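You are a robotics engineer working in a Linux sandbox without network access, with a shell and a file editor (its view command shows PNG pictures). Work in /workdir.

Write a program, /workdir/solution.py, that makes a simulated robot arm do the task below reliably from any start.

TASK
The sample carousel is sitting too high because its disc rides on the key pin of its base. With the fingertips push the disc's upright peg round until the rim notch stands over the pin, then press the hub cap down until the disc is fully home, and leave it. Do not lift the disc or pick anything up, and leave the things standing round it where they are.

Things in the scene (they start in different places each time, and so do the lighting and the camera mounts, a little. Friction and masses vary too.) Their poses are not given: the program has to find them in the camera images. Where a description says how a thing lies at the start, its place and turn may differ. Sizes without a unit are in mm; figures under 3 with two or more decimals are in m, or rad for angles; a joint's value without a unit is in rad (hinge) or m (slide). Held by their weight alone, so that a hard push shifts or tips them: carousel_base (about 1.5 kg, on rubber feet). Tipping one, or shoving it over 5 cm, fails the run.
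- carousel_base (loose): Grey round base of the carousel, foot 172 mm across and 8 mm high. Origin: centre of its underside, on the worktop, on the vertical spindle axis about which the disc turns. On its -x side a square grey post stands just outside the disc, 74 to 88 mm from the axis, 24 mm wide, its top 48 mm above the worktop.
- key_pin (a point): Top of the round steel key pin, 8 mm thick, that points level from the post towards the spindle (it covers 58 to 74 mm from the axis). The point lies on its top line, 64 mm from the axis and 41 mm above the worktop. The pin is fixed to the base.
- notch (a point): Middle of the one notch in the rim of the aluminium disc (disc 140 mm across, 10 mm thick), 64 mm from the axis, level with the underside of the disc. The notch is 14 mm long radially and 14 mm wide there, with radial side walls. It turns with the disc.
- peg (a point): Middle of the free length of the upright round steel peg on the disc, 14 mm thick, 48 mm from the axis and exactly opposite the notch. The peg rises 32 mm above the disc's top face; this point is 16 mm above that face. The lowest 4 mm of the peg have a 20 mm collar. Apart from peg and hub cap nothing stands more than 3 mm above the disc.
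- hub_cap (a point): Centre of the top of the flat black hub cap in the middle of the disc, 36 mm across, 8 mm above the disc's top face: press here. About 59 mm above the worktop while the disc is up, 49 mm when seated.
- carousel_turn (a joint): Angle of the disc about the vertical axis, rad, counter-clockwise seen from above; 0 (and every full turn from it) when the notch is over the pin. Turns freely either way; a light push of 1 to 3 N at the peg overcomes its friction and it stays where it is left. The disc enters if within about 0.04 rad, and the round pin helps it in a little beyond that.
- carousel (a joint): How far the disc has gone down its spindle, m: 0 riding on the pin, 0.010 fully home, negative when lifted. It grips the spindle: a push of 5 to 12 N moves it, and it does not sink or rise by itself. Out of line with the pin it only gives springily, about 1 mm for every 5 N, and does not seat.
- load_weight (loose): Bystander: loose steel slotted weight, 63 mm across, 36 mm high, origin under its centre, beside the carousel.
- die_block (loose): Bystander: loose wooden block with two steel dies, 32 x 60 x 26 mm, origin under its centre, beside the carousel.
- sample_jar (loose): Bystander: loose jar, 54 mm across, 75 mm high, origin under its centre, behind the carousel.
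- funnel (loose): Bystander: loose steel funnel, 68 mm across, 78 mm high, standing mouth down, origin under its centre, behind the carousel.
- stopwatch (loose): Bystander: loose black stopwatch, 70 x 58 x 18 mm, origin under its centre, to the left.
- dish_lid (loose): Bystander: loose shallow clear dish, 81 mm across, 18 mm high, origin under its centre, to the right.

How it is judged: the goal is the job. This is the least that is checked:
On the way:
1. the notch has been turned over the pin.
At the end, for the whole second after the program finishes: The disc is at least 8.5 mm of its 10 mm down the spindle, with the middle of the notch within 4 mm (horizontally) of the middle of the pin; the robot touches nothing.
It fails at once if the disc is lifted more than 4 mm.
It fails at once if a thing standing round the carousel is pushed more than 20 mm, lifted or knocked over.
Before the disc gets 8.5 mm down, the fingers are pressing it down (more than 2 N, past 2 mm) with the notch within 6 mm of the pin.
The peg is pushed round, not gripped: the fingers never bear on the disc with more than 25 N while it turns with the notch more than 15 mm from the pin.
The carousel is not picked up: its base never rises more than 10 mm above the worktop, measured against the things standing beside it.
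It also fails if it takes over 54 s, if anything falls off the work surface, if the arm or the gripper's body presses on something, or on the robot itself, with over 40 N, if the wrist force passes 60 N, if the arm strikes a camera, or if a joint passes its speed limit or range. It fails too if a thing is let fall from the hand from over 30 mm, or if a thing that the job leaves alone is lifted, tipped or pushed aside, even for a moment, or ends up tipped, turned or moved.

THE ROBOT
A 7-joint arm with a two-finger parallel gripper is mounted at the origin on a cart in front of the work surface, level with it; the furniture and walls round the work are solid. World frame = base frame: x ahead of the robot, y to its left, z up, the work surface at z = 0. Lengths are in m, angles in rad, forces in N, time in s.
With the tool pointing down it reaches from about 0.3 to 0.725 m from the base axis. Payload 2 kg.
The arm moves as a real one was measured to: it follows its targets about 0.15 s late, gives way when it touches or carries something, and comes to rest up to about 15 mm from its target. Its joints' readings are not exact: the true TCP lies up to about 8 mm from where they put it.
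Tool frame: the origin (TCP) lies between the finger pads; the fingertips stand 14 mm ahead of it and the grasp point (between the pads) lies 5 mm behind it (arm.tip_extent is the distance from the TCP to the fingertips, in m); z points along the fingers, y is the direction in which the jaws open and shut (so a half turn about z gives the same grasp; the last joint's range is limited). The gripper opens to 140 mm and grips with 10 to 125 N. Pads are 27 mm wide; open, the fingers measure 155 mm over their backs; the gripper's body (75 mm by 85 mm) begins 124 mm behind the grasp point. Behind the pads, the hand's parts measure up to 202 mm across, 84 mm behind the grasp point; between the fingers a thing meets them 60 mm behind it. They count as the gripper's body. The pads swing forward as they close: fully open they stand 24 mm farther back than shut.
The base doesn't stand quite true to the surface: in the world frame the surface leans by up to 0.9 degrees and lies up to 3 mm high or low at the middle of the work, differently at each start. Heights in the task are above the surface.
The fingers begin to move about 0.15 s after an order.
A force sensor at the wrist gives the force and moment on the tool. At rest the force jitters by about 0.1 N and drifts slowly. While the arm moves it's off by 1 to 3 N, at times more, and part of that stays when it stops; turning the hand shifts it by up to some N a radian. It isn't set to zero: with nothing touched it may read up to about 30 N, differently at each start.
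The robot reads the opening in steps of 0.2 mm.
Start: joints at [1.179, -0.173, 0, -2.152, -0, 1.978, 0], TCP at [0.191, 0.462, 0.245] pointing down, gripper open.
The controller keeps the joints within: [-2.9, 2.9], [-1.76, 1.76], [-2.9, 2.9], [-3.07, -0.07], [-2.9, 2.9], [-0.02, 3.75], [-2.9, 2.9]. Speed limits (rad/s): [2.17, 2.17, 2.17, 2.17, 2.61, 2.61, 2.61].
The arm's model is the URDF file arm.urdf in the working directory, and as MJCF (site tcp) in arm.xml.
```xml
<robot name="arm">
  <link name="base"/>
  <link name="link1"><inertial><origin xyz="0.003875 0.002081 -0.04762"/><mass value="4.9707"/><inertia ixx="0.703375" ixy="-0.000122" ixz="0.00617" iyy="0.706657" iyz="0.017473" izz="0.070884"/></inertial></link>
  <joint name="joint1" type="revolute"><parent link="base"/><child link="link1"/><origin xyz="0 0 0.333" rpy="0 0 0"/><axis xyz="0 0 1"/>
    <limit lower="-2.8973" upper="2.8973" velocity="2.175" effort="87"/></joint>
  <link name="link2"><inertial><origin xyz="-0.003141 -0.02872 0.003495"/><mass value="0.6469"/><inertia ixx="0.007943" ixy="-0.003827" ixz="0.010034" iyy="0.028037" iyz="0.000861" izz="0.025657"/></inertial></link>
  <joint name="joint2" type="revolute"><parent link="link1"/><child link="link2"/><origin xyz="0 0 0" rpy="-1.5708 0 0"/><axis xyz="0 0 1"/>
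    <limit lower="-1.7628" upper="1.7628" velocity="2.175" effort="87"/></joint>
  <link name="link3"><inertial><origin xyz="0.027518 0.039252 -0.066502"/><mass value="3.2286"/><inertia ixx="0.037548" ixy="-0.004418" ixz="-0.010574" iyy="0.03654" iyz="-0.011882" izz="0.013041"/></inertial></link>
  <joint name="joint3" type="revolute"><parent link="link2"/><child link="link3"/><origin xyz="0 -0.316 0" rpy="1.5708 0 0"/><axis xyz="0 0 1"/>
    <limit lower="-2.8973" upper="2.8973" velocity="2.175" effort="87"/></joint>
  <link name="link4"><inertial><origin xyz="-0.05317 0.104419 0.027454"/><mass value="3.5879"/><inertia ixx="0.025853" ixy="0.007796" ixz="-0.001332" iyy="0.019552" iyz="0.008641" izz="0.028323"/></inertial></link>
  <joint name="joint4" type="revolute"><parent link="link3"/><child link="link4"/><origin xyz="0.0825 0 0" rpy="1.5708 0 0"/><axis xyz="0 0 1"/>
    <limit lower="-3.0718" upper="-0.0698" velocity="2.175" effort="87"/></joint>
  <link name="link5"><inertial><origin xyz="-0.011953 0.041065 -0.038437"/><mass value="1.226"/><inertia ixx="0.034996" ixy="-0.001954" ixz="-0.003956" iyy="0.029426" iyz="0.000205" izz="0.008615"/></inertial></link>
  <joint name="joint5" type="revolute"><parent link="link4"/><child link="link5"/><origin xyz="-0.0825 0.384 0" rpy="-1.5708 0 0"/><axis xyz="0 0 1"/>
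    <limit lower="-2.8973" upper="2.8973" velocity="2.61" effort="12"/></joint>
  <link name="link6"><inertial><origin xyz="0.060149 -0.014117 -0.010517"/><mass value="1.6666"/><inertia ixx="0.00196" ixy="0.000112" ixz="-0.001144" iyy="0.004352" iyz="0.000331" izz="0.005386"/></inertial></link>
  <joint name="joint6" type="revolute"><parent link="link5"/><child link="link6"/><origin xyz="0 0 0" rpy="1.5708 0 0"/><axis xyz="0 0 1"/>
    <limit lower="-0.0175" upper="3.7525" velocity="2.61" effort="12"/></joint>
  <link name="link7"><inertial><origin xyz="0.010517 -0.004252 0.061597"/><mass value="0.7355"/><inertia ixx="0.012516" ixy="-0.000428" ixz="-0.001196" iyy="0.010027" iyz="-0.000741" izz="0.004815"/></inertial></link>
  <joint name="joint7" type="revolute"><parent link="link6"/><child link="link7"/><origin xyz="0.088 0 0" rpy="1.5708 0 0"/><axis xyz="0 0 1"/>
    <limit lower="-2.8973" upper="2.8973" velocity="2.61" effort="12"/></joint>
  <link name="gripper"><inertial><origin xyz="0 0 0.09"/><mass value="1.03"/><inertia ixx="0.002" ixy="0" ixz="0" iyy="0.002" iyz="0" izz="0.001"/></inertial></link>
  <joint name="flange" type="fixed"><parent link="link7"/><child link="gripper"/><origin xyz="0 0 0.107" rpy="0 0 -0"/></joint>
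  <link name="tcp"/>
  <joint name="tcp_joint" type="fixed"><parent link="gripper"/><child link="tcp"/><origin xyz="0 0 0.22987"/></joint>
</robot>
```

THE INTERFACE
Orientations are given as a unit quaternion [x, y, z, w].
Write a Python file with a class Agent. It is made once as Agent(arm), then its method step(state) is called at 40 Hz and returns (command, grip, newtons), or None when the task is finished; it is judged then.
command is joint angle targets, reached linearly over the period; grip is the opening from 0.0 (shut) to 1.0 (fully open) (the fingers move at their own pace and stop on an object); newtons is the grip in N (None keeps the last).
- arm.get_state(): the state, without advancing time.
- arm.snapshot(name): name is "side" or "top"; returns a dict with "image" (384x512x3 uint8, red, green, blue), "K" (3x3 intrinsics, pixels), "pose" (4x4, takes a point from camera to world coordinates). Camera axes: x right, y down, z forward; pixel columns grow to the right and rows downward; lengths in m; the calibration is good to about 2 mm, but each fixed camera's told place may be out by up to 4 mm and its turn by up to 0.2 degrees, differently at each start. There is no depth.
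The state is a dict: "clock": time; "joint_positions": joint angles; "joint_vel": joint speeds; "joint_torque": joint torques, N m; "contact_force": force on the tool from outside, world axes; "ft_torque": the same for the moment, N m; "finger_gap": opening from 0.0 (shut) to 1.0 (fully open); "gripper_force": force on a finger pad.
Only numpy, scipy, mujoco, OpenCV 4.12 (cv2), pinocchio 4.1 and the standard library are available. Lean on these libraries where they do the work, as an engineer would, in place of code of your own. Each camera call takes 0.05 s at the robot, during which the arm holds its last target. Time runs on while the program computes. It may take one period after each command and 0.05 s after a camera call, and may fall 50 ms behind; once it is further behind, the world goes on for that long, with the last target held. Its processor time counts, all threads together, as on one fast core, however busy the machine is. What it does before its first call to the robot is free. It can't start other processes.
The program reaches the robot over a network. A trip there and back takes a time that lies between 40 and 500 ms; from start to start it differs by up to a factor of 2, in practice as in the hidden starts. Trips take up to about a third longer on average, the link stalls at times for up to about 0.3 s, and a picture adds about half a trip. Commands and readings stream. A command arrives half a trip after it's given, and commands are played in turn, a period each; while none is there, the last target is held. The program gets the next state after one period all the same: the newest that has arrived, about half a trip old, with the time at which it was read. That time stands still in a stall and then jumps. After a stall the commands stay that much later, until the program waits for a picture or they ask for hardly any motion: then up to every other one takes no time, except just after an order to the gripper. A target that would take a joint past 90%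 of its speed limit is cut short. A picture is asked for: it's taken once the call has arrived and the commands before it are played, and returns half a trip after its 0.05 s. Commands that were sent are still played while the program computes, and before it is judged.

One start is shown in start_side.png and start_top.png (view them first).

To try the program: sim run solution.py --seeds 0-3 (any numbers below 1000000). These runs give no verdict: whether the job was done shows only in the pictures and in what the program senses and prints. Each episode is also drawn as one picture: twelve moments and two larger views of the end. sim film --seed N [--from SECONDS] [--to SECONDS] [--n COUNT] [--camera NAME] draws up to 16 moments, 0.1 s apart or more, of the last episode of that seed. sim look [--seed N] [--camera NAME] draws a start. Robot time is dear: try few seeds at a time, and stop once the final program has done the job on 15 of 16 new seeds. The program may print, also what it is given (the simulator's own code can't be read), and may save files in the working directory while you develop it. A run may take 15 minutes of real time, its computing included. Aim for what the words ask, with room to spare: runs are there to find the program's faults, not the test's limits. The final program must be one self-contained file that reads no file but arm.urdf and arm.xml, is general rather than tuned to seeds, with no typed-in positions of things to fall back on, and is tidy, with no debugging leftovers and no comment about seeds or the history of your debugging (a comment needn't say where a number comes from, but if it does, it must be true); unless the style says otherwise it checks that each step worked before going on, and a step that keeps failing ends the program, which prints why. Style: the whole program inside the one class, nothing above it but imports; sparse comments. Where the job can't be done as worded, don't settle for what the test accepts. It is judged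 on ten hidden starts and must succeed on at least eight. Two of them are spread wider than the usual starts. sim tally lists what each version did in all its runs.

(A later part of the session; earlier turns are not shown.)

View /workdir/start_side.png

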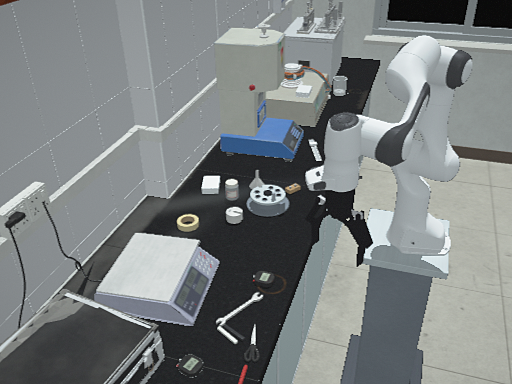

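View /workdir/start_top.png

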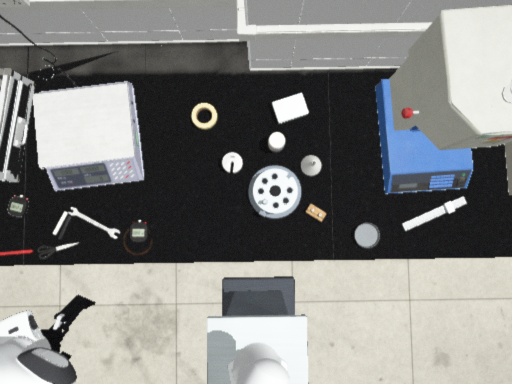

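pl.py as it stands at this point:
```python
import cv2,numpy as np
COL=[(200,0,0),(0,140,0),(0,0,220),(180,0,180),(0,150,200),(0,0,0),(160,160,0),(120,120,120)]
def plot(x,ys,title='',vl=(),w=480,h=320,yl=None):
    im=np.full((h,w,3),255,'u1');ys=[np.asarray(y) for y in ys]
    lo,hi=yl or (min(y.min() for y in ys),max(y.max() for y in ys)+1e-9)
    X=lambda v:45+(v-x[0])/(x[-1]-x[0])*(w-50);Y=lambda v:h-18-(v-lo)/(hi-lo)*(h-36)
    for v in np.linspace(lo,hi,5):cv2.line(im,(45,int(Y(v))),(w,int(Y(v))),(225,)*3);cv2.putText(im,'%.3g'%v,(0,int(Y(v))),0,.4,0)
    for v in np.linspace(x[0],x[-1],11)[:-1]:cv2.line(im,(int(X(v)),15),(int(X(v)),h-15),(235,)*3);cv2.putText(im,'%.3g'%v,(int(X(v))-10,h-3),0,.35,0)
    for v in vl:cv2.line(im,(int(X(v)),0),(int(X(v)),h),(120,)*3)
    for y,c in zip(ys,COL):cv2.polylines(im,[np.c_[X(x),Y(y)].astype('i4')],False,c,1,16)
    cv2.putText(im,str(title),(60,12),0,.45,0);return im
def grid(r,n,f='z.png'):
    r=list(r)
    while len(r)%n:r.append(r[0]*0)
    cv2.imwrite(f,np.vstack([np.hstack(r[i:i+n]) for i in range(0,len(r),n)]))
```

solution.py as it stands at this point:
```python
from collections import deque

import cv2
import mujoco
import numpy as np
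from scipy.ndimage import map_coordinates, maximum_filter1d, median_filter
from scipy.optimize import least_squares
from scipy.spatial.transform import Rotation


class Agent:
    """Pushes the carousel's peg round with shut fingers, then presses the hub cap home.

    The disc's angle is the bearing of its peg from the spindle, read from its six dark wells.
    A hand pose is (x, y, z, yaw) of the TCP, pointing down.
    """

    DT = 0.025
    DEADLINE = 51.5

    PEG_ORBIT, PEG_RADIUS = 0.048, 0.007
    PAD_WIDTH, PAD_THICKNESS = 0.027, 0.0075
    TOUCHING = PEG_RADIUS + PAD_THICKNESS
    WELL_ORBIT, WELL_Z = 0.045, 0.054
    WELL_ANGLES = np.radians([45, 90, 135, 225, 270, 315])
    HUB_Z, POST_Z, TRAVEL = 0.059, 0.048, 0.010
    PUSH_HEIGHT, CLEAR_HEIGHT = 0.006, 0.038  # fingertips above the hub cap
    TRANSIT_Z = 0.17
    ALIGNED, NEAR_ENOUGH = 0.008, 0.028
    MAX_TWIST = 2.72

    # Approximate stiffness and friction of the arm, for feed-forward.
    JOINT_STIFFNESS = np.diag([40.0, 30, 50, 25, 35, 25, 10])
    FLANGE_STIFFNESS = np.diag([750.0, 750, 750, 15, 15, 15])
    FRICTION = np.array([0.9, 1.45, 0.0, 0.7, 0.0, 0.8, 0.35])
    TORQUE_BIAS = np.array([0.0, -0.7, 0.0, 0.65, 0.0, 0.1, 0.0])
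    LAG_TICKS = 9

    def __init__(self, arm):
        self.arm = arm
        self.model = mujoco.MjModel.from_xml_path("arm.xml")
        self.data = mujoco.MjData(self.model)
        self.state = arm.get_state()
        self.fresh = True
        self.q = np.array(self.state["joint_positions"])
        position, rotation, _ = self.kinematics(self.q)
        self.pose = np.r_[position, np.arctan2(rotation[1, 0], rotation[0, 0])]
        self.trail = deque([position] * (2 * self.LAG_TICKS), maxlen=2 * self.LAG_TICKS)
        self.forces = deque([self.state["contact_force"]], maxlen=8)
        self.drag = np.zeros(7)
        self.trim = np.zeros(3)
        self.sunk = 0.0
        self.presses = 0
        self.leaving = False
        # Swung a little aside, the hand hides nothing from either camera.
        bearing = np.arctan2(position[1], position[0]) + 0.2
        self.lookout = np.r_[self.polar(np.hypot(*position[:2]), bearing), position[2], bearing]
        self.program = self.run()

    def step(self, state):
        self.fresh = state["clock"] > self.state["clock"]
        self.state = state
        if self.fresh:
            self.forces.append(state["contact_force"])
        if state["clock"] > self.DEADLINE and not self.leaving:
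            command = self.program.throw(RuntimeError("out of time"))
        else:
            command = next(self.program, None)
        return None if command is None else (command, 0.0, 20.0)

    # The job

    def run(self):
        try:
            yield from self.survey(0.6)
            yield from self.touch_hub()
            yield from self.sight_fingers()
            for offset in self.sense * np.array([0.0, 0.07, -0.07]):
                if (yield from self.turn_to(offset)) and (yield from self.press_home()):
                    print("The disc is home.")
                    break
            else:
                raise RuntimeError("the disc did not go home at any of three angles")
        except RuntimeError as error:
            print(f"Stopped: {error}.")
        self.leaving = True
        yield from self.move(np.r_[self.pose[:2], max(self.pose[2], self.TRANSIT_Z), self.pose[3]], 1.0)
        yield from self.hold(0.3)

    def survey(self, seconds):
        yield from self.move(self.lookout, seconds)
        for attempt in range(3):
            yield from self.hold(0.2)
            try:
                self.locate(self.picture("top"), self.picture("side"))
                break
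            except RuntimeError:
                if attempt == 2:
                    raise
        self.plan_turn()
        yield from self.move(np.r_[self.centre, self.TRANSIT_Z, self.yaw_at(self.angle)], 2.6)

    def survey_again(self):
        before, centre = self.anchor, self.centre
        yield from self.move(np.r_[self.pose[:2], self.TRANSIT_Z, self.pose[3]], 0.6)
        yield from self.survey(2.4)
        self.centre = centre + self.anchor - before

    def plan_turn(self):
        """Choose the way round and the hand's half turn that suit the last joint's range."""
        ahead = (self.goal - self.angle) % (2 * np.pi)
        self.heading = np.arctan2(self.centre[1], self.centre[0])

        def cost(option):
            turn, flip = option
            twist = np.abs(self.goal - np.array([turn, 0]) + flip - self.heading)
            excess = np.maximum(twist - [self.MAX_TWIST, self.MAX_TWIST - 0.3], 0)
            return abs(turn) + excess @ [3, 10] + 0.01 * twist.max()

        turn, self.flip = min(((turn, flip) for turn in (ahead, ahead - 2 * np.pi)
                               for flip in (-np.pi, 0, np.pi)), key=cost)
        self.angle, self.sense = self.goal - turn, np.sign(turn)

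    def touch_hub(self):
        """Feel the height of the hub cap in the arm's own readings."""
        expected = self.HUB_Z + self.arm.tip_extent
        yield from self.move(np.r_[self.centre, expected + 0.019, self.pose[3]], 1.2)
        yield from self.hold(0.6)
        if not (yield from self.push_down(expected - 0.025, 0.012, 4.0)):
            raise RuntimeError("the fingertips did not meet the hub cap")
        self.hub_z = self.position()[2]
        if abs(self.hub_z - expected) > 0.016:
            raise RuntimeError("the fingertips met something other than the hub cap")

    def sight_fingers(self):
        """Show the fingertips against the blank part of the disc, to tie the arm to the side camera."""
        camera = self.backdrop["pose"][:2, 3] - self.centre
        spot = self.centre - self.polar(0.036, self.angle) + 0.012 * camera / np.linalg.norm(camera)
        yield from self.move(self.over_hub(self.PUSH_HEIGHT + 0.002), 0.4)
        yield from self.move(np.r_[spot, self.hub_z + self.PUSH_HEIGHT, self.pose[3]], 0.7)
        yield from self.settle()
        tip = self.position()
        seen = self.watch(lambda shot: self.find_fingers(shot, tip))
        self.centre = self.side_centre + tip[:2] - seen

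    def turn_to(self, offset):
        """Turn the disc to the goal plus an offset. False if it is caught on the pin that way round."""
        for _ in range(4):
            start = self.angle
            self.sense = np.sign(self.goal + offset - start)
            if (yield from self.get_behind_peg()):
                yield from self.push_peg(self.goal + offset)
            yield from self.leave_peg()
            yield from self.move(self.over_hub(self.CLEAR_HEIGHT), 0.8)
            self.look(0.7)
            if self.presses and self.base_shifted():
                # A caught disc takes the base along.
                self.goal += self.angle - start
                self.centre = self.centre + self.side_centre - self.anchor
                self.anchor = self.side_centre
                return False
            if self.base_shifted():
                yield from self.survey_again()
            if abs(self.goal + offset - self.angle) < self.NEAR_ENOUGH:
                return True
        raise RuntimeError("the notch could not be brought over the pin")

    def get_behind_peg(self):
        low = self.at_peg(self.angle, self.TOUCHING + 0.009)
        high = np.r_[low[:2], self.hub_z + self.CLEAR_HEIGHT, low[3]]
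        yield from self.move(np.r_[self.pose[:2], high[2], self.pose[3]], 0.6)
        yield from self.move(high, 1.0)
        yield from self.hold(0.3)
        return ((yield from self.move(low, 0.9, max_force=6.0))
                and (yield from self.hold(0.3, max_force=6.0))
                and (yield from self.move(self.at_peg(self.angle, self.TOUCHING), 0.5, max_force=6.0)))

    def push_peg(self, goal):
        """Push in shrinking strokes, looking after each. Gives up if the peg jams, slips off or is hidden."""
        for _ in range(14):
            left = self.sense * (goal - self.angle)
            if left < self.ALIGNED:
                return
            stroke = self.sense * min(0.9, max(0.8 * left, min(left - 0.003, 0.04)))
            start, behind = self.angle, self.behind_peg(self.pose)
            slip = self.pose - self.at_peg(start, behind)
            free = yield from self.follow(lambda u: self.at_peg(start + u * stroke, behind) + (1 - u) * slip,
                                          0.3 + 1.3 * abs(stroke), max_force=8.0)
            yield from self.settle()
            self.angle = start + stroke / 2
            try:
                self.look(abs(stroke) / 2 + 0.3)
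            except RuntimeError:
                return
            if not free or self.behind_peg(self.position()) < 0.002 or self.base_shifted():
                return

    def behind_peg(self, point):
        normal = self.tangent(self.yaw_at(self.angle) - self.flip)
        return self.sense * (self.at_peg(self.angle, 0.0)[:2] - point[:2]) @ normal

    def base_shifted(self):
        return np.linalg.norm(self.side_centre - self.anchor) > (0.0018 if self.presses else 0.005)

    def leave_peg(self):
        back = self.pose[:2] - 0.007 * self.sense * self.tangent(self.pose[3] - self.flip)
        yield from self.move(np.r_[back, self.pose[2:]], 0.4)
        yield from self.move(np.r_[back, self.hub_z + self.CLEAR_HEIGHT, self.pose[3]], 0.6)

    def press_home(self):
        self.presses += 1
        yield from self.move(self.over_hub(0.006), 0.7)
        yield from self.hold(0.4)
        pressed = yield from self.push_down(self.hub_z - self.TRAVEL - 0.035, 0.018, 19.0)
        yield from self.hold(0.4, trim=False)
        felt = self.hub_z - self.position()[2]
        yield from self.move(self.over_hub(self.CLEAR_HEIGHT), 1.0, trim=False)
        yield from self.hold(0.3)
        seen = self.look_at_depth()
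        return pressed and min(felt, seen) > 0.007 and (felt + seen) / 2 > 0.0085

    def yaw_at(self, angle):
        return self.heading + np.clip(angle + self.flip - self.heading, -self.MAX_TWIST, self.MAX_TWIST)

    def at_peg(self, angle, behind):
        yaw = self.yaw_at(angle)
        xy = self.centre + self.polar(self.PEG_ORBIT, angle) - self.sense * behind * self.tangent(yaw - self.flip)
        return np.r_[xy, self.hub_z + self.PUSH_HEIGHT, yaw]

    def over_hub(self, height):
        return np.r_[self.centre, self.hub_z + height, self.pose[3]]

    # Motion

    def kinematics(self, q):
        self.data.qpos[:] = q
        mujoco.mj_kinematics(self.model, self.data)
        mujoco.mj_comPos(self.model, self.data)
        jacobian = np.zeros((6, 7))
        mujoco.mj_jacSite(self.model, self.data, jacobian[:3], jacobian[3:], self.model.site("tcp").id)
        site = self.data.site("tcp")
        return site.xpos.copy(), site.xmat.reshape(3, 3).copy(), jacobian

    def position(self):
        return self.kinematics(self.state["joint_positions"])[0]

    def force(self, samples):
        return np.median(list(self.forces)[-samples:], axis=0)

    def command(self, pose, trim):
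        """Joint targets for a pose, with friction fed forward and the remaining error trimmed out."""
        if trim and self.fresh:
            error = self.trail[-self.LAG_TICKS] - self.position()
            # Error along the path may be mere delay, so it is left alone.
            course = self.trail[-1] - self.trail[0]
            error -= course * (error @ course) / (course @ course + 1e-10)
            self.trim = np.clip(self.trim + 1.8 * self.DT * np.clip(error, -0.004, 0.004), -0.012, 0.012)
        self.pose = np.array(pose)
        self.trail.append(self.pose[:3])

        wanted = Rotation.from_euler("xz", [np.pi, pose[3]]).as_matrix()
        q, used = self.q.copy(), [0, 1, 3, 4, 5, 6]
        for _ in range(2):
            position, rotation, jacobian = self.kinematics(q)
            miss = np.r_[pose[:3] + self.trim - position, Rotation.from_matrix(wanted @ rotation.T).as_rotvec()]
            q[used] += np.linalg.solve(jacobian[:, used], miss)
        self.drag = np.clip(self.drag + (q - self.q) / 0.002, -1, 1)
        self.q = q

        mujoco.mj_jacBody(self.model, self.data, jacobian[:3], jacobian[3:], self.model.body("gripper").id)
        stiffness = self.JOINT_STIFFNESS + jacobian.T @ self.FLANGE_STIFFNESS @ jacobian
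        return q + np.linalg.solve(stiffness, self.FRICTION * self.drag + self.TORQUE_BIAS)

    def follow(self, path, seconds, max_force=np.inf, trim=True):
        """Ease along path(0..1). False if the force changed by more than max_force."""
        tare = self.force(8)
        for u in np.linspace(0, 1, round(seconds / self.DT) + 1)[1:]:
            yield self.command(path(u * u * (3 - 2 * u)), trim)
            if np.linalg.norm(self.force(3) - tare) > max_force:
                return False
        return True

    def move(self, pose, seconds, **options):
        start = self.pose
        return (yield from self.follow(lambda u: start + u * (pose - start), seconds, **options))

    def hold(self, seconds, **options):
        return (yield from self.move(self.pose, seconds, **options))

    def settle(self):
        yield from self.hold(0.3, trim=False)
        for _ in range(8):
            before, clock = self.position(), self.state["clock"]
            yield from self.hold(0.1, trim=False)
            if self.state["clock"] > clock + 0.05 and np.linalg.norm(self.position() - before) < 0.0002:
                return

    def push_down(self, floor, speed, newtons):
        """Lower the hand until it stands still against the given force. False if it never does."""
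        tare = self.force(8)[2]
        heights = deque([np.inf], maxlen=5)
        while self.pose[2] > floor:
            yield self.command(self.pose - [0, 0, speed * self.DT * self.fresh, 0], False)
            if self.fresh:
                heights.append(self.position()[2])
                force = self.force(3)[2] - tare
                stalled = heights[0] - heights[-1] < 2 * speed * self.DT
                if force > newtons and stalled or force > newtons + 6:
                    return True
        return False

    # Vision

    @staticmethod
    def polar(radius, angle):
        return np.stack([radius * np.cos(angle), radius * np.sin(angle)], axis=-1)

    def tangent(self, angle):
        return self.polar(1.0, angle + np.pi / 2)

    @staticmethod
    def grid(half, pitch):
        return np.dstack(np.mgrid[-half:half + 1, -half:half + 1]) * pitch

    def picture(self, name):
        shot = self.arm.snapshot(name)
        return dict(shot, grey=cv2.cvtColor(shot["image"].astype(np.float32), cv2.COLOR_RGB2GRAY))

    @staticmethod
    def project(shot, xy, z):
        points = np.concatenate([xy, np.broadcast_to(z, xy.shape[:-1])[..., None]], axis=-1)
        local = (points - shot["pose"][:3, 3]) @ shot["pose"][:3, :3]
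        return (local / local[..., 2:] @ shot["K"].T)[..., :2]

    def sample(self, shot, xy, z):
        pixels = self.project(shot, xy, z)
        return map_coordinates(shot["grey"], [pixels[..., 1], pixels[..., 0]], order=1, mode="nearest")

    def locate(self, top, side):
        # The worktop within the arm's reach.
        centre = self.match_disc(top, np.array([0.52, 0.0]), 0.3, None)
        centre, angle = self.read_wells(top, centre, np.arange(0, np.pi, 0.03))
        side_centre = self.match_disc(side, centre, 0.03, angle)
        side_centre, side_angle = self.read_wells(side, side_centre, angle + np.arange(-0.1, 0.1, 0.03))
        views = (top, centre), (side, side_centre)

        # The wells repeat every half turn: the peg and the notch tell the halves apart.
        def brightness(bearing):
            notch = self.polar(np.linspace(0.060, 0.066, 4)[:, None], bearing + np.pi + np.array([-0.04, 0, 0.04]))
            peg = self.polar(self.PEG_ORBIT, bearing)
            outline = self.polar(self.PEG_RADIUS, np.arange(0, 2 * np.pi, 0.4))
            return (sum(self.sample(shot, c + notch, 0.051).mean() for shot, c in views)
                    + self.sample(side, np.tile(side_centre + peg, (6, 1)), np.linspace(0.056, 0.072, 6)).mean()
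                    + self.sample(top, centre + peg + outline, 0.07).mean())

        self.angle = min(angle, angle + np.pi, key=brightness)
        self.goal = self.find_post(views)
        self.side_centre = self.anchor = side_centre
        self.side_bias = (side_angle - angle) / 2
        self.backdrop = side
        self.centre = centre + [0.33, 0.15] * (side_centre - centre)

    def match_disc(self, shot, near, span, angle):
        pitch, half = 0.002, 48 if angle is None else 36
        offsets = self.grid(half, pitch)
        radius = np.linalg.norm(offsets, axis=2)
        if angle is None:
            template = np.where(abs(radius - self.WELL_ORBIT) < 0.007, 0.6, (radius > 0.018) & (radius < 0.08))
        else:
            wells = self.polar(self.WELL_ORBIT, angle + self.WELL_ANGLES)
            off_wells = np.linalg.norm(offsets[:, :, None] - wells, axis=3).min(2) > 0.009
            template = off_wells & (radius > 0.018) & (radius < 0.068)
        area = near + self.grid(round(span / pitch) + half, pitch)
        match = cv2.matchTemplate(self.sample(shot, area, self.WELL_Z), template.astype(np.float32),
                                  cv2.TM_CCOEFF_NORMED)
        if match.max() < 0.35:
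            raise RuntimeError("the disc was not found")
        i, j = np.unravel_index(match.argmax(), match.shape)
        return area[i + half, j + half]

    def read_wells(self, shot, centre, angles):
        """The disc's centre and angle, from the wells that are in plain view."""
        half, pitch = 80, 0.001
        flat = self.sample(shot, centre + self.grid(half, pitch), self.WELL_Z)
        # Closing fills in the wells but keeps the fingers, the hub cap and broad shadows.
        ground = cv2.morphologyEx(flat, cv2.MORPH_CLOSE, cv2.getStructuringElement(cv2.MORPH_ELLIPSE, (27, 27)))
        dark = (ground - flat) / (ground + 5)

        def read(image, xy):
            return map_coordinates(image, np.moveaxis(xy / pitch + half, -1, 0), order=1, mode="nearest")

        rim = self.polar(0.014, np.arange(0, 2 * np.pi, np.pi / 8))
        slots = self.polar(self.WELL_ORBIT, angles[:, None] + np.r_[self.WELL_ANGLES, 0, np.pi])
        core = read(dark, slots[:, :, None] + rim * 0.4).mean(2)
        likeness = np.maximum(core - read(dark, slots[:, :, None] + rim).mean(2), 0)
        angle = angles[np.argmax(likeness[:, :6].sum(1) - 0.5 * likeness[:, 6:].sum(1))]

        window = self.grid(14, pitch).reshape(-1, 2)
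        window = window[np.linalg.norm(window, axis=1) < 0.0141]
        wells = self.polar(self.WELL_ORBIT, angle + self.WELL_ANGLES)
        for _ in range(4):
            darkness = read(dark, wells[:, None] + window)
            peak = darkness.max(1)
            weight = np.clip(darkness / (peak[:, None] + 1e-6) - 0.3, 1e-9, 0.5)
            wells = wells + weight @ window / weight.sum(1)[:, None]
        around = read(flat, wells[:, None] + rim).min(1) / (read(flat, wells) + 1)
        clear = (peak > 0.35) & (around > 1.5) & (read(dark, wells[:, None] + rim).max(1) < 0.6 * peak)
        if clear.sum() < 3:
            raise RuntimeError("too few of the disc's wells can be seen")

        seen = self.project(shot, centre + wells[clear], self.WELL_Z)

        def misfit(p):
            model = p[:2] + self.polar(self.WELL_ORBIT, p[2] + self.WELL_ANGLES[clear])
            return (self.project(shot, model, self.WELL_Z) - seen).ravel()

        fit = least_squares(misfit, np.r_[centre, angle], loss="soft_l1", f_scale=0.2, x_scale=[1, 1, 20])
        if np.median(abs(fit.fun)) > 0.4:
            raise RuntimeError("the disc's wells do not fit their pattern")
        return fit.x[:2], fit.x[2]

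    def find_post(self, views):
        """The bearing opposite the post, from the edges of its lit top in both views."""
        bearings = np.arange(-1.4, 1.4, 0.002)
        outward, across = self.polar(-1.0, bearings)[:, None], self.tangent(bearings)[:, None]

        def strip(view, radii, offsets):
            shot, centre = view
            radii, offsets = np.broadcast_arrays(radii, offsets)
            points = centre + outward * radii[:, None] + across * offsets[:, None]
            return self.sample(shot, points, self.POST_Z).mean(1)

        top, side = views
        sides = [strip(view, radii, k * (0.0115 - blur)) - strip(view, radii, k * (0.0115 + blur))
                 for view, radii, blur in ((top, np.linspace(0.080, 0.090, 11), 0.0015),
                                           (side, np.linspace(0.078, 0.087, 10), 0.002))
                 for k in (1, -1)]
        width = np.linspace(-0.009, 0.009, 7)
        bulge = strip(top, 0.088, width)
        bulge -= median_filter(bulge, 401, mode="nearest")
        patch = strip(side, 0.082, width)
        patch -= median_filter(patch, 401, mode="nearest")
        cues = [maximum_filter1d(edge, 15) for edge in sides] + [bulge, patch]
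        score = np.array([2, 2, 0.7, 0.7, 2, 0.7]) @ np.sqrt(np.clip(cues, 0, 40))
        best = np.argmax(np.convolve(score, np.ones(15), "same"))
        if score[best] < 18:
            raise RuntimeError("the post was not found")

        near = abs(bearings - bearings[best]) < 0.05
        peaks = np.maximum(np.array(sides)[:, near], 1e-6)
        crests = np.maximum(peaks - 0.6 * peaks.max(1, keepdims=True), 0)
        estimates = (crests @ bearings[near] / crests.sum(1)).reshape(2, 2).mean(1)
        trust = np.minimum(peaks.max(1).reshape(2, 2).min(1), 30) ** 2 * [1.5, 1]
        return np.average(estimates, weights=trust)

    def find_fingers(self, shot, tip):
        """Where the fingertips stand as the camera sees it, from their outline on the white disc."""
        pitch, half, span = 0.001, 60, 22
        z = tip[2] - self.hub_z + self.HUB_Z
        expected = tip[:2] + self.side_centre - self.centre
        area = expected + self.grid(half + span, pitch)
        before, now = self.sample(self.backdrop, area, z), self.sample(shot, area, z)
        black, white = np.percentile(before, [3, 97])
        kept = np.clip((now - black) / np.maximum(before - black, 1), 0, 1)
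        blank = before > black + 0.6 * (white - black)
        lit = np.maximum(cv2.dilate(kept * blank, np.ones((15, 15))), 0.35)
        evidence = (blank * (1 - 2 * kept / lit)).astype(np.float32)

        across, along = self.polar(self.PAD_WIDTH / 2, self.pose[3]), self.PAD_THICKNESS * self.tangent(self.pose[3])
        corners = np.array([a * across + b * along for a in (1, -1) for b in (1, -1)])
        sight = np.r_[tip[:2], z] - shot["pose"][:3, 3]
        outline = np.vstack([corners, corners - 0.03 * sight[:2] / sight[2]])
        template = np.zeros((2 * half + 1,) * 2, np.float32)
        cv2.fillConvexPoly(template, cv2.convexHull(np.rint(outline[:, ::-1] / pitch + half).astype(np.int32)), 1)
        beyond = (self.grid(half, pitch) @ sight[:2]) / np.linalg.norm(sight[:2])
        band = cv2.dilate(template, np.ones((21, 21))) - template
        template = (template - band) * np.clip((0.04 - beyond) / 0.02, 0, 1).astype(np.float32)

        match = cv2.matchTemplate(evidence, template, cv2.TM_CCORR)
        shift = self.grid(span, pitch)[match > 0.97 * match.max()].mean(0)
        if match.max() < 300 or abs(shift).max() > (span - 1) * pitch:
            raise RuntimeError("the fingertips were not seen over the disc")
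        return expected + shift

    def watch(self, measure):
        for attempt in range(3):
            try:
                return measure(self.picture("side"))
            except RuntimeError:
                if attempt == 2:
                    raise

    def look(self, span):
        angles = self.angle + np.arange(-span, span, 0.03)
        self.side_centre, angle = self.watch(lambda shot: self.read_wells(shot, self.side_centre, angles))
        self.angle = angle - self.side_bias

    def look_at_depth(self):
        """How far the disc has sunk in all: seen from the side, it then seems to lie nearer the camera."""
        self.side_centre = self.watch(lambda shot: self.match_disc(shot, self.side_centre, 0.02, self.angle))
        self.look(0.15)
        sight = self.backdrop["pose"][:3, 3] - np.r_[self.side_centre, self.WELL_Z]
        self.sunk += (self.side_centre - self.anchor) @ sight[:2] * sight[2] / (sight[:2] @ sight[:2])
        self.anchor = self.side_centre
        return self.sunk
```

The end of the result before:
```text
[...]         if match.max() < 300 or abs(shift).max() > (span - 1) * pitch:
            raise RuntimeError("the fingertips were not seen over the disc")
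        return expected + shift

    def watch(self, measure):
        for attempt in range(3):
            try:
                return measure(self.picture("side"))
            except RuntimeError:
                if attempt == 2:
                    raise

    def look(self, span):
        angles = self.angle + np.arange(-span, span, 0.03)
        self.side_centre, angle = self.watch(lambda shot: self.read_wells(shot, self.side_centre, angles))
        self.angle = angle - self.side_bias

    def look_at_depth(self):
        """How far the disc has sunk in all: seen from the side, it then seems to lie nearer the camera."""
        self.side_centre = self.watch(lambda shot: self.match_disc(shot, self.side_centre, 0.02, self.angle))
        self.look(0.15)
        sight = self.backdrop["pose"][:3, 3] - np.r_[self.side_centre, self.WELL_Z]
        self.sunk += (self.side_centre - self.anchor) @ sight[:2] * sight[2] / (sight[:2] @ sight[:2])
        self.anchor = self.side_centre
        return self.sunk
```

```bash
cd /workdir; sed -i 's/\[0.0, 0.07, -0.07\]/[0.0, 0.1, -0.1]/' solution.py
cat solution.py tail.py - > dev2.py <<'E'
B2=Agent
class Agent(B2):
    def find_post(s,v): return super().find_post(v)+0.105
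E
sim run dev2.py --seeds 4 | grep -v drawn
```

```text
seed 4: ran (48.73 s)
  peaks (forces smoothed over 0.04 s; joint_speed as a share of its limit): {'wrist_N': 22.18, 'joint_speed': 0.39}
  printed:
      0.8 centre [0.53  0.064] goal 0.048 turn 1.15 flip 0.0 bias 0.007
      6.9 push_down True z 0.0794
      8.5 fingers [-2.3  5.1] delta [ 5.1 -2.6]
     14.1 left 0.215 behind 16.6 shift [-0.  -0.3]
     15.2 left 0.038 behind 16.6 shift [-0.  -0.5]
     16.0 left 0.013 behind 16.8 shift [-0.  -0.3]
     16.9 left 0.005 behind 16.7 shift [ 0.1 -0.4]
     18.8 left 0.003 behind 1.7 shift [-0.2 -0.4]
     21.7 push_down True z 0.0773
     23.4 left 0.009 behind -0.6 shift [-1.1  2.6]
     23.4 seen depth 0.0020 felt 0.0025 left 0.009
     28.0 left -0.004 behind 14.9 shift [-0.   0.9]
     28.9 left -0.025 behind 11.9 shift [-0.5  3.6]
     30.9 left -0.028 behind 1.1 shift [-0.7  3.7]
     35.4 left -0.042 behind 12.6 shift [-0.3  0.1]
     36.3 left -0.054 behind 12.4 shift [-0.3 -0. ]
     37.1 left -0.094 behind 12.3 shift [-0.3  0. ]
     39.0 left -0.090 behind 7.8 shift [-0.2  0.3]
     42.5 push_down True z 0.0688
     44.1 left -0.097 behind -0.3 shift [-3.6 10.8]
     44.1 seen depth 0.0101 felt 0.0107 left -0.097
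    The disc is home.
     45.7 END
     47.2 TOP left -0.095 shift [-1.4  3.3]
1 run
```

```bash
cd /workdir; md5sum solution.py; sim run solution.py --seeds 1000-1003; sim run solution.py --seeds 1004-1007
```

```text
e44a7e5b446cfa18447fa8bc507a0dd8  solution.py
seed 1000: ran (30.07 s)
  peaks (forces smoothed over 0.04 s; joint_speed as a share of its limit): {'wrist_N': 22.21, 'joint_speed': 0.4}
  printed:
    The disc is home.
seed 1001: ran (27.57 s)
  peaks (forces smoothed over 0.04 s; joint_speed as a share of its limit): {'wrist_N': 22.08, 'joint_speed': 0.53}
  printed:
    The disc is home.
seed 1002: ran (30.22 s)
  peaks (forces smoothed over 0.04 s; joint_speed as a share of its limit): {'wrist_N': 22.72, 'joint_speed': 0.71}
  printed:
    The disc is home.
seed 1003: ran (29.47 s)
  peaks (forces smoothed over 0.04 s; joint_speed as a share of its limit): {'wrist_N': 21.69, 'joint_speed': 0.49}
  printed:
    The disc is home.
seed 1000 drawn, picture: /workdir/pics/film_36_1000.png
seed 1001 drawn, picture: /workdir/pics/film_36_1001.png
seed 1002 drawn, picture: /workdir/pics/film_36_1002.png
seed 1003 drawn, picture: /workdir/pics/film_36_1003.png
4 run
seed 1004: ran (28.66 s)
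  peaks (forces smoothed over 0.04 s; joint_speed as a share of its limit): {'wrist_N': 22.02, 'joint_speed': 0.55}
  printed:
    The disc is home.
seed 1005: ran (28.47 s)
  peaks (forces smoothed over 0.04 s; joint_speed as a share of its limit): {'wrist_N': 22.74, 'joint_speed': 0.44}
  printed:
    The disc is home.
seed 1006: ran (30.84 s)
  peaks (forces smoothed over 0.04 s; joint_speed as a share of its limit): {'wrist_N': 20.4, 'joint_speed': 0.63}
  printed:
    The disc is home.
seed 1007: ran (26.57 s)
  peaks (forces smoothed over 0.04 s; joint_speed as a share of its limit): {'wrist_N': 23.19, 'joint_speed': 0.43}
  printed:
    The disc is home.
seed 1004 drawn, picture: /workdir/pics/film_40_1004.png
seed 1005 drawn, picture: /workdir/pics/film_40_1005.png
seed 1006 drawn, picture: /workdir/pics/film_40_1006.png
seed 1007 drawn, picture: /workdir/pics/film_40_1007.png
4 run
```

```bash
cd /workdir; sim run solution.py --seeds 1008-1011 | grep -v drawn; sim run solution.py --seeds 1012-1015 | grep -v drawn; sim tally
python3 - <<'E'
import cv2,glob,numpy as np
from pl import grid
r=[]
for s in range(1000,1016):
    im=cv2.imread(glob.glob(f'pics/film_*_{s}.png')[0])
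    end=im[675:,600:];st=cv2.resize(im[:225,:300],(600,450),interpolation=2)
    c=np.hstack([cv2.resize(x[175:305,230:370],None,fx=1.7,fy=1.7,interpolation=2) for x in(st,end)]);cv2.putText(c,str(s),(3,14),0,.5,(0,255,255));r.append(c)
grid(r,4)
E
```

View /workdir/z.png

```text
seed 1008: ran (30.08 s)
  peaks (forces smoothed over 0.04 s; joint_speed as a share of its limit): {'wrist_N': 20.01, 'joint_speed': 0.66}
  printed:
    The disc is home.
seed 1009: ran (30.18 s)
  peaks (forces smoothed over 0.04 s; joint_speed as a share of its limit): {'wrist_N': 21.53, 'joint_speed': 0.62}
  printed:
    The disc is home.
seed 1010: ran (26.74 s)
  peaks (forces smoothed over 0.04 s; joint_speed as a share of its limit): {'wrist_N': 19.87, 'joint_speed': 0.45}
  printed:
    The disc is home.
seed 1011: ran (26.92 s)
  peaks (forces smoothed over 0.04 s; joint_speed as a share of its limit): {'wrist_N': 24.24, 'joint_speed': 0.5}
  printed:
    The disc is home.
4 run
seed 1012: ran (29.93 s)
  peaks (forces smoothed over 0.04 s; joint_speed as a share of its limit): {'wrist_N': 19.38, 'joint_speed': 0.56}
  printed:
    The disc is home.
seed 1013: ran (28.82 s)
  peaks (forces smoothed over 0.04 s; joint_speed as a share of its limit): {'wrist_N': 22.88, 'joint_speed': 0.53}
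  printed:
    The disc is home.
seed 1014: ran (27.03 s)
  peaks (forces smoothed over 0.04 s; joint_speed as a share of its limit): {'wrist_N': 22.55, 'joint_speed': 0.44}
  printed:
    The disc is home.
seed 1015: ran (25.32 s)
  peaks (forces smoothed over 0.04 s; joint_speed as a share of its limit): {'wrist_N': 20.08, 'joint_speed': 0.39}
  printed:
    The disc is home.
4 run
version 1, probe.py: 2 runs, on seeds 0-1; peak wrist force 0 N, highest fall 0 mm, largest shift of a thing to be left alone 0 mm
version 2, probe.py: 14 runs, on seeds 2-15; peak wrist force 0 N, highest fall 0 mm, largest shift of a thing to be left alone 0 mm
version 3, exp.py: 1 runs, on seeds 0; peak wrist force 12 N, highest fall 0 mm, largest shift of a thing to be left alone 0 mm
version 4, dev.py: 2 runs, on seeds 0-1; peak wrist force 22 N, highest fall 0 mm, largest shift of a thing to be left alone 0 mm
version 5, dev.py: 2 runs, on seeds 1-2; peak wrist force 22 N, highest fall 0 mm, largest shift of a thing to be left alone 0 mm
version 6, dev.py: 5 runs, on seeds 3,6,10-11,15; peak wrist force 23 N, highest fall 0 mm, largest shift of a thing to be left alone 0 mm
version 7, dev.py: 2 runs, on seeds 23,205; peak wrist force 21 N, highest fall 0 mm, largest shift of a thing to be left alone 0 mm
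version 8, dev2.py: 2 runs, on seeds 4,13; peak wrist force 22 N, highest fall 0 mm, largest shift of a thing to be left alone 0 mm
version 9, dev2.py: 1 runs, on seeds 4; peak wrist force 23 N, highest fall 0 mm, largest shift of a thing to be left alone 0 mm
version 10, dev2.py: 1 runs, on seeds 4; peak wrist force 22 N, highest fall 0 mm, largest shift of a thing to be left alone 0 mm
version 11, solution.py as it stands: 16 runs, on seeds 1000-1015; peak wrist force 24 N, highest fall 0 mm, largest shift of a thing to be left alone 0 mm
```

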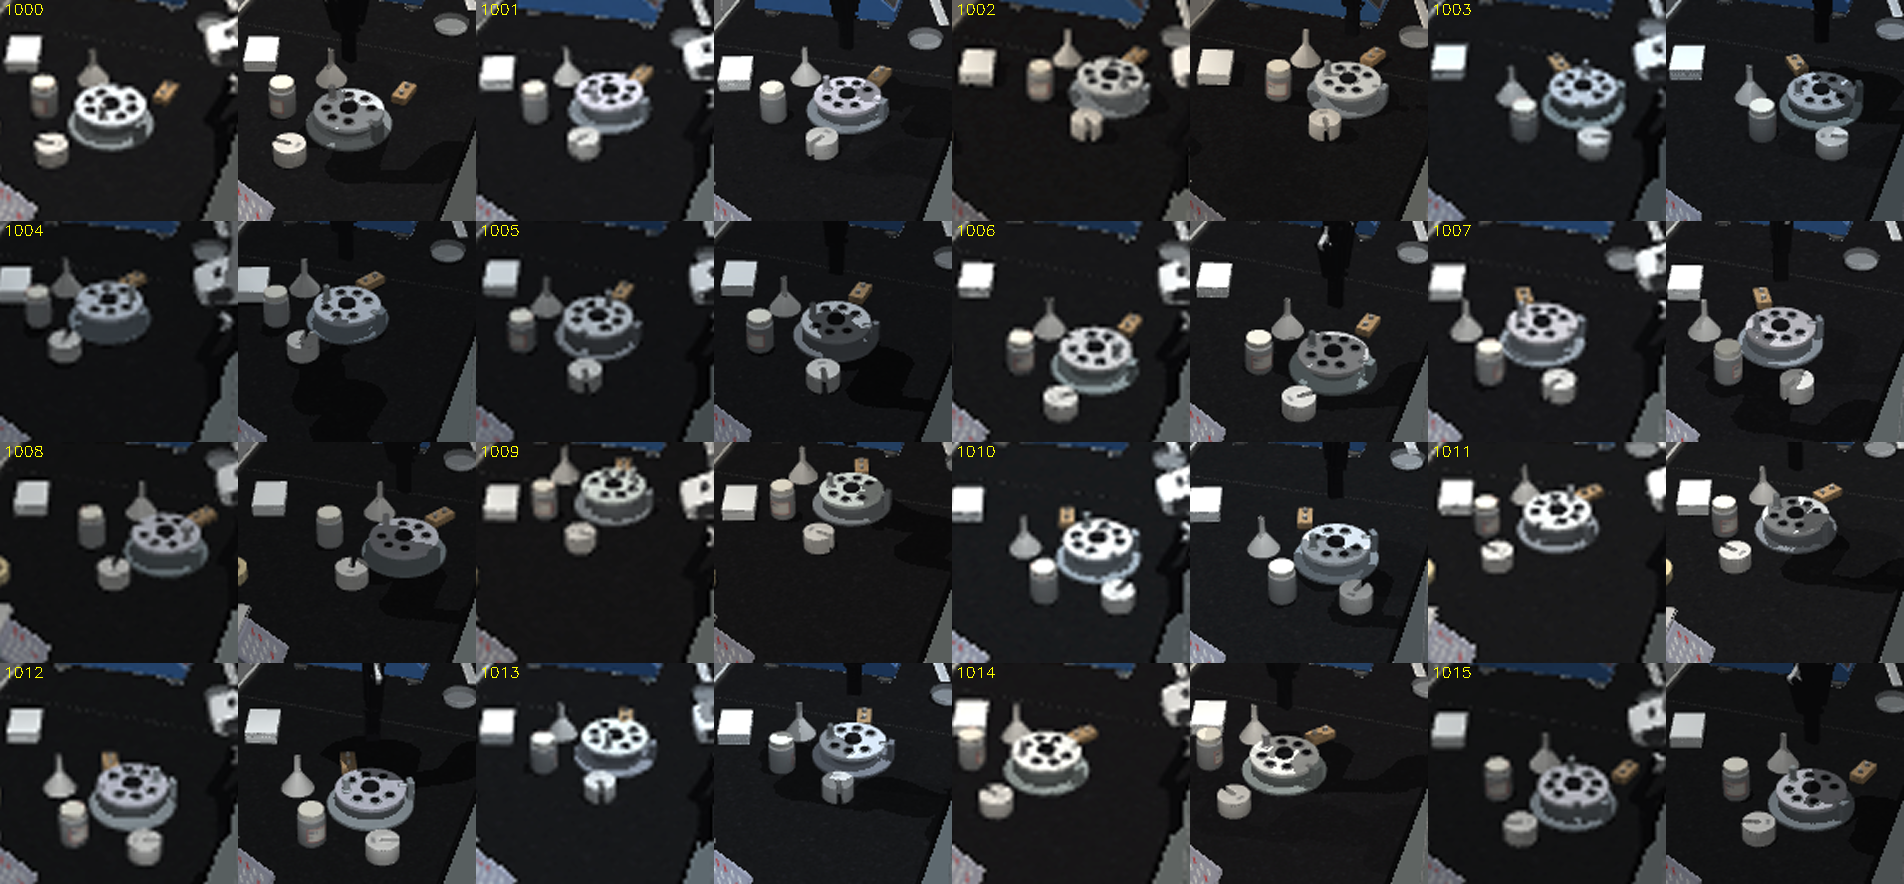

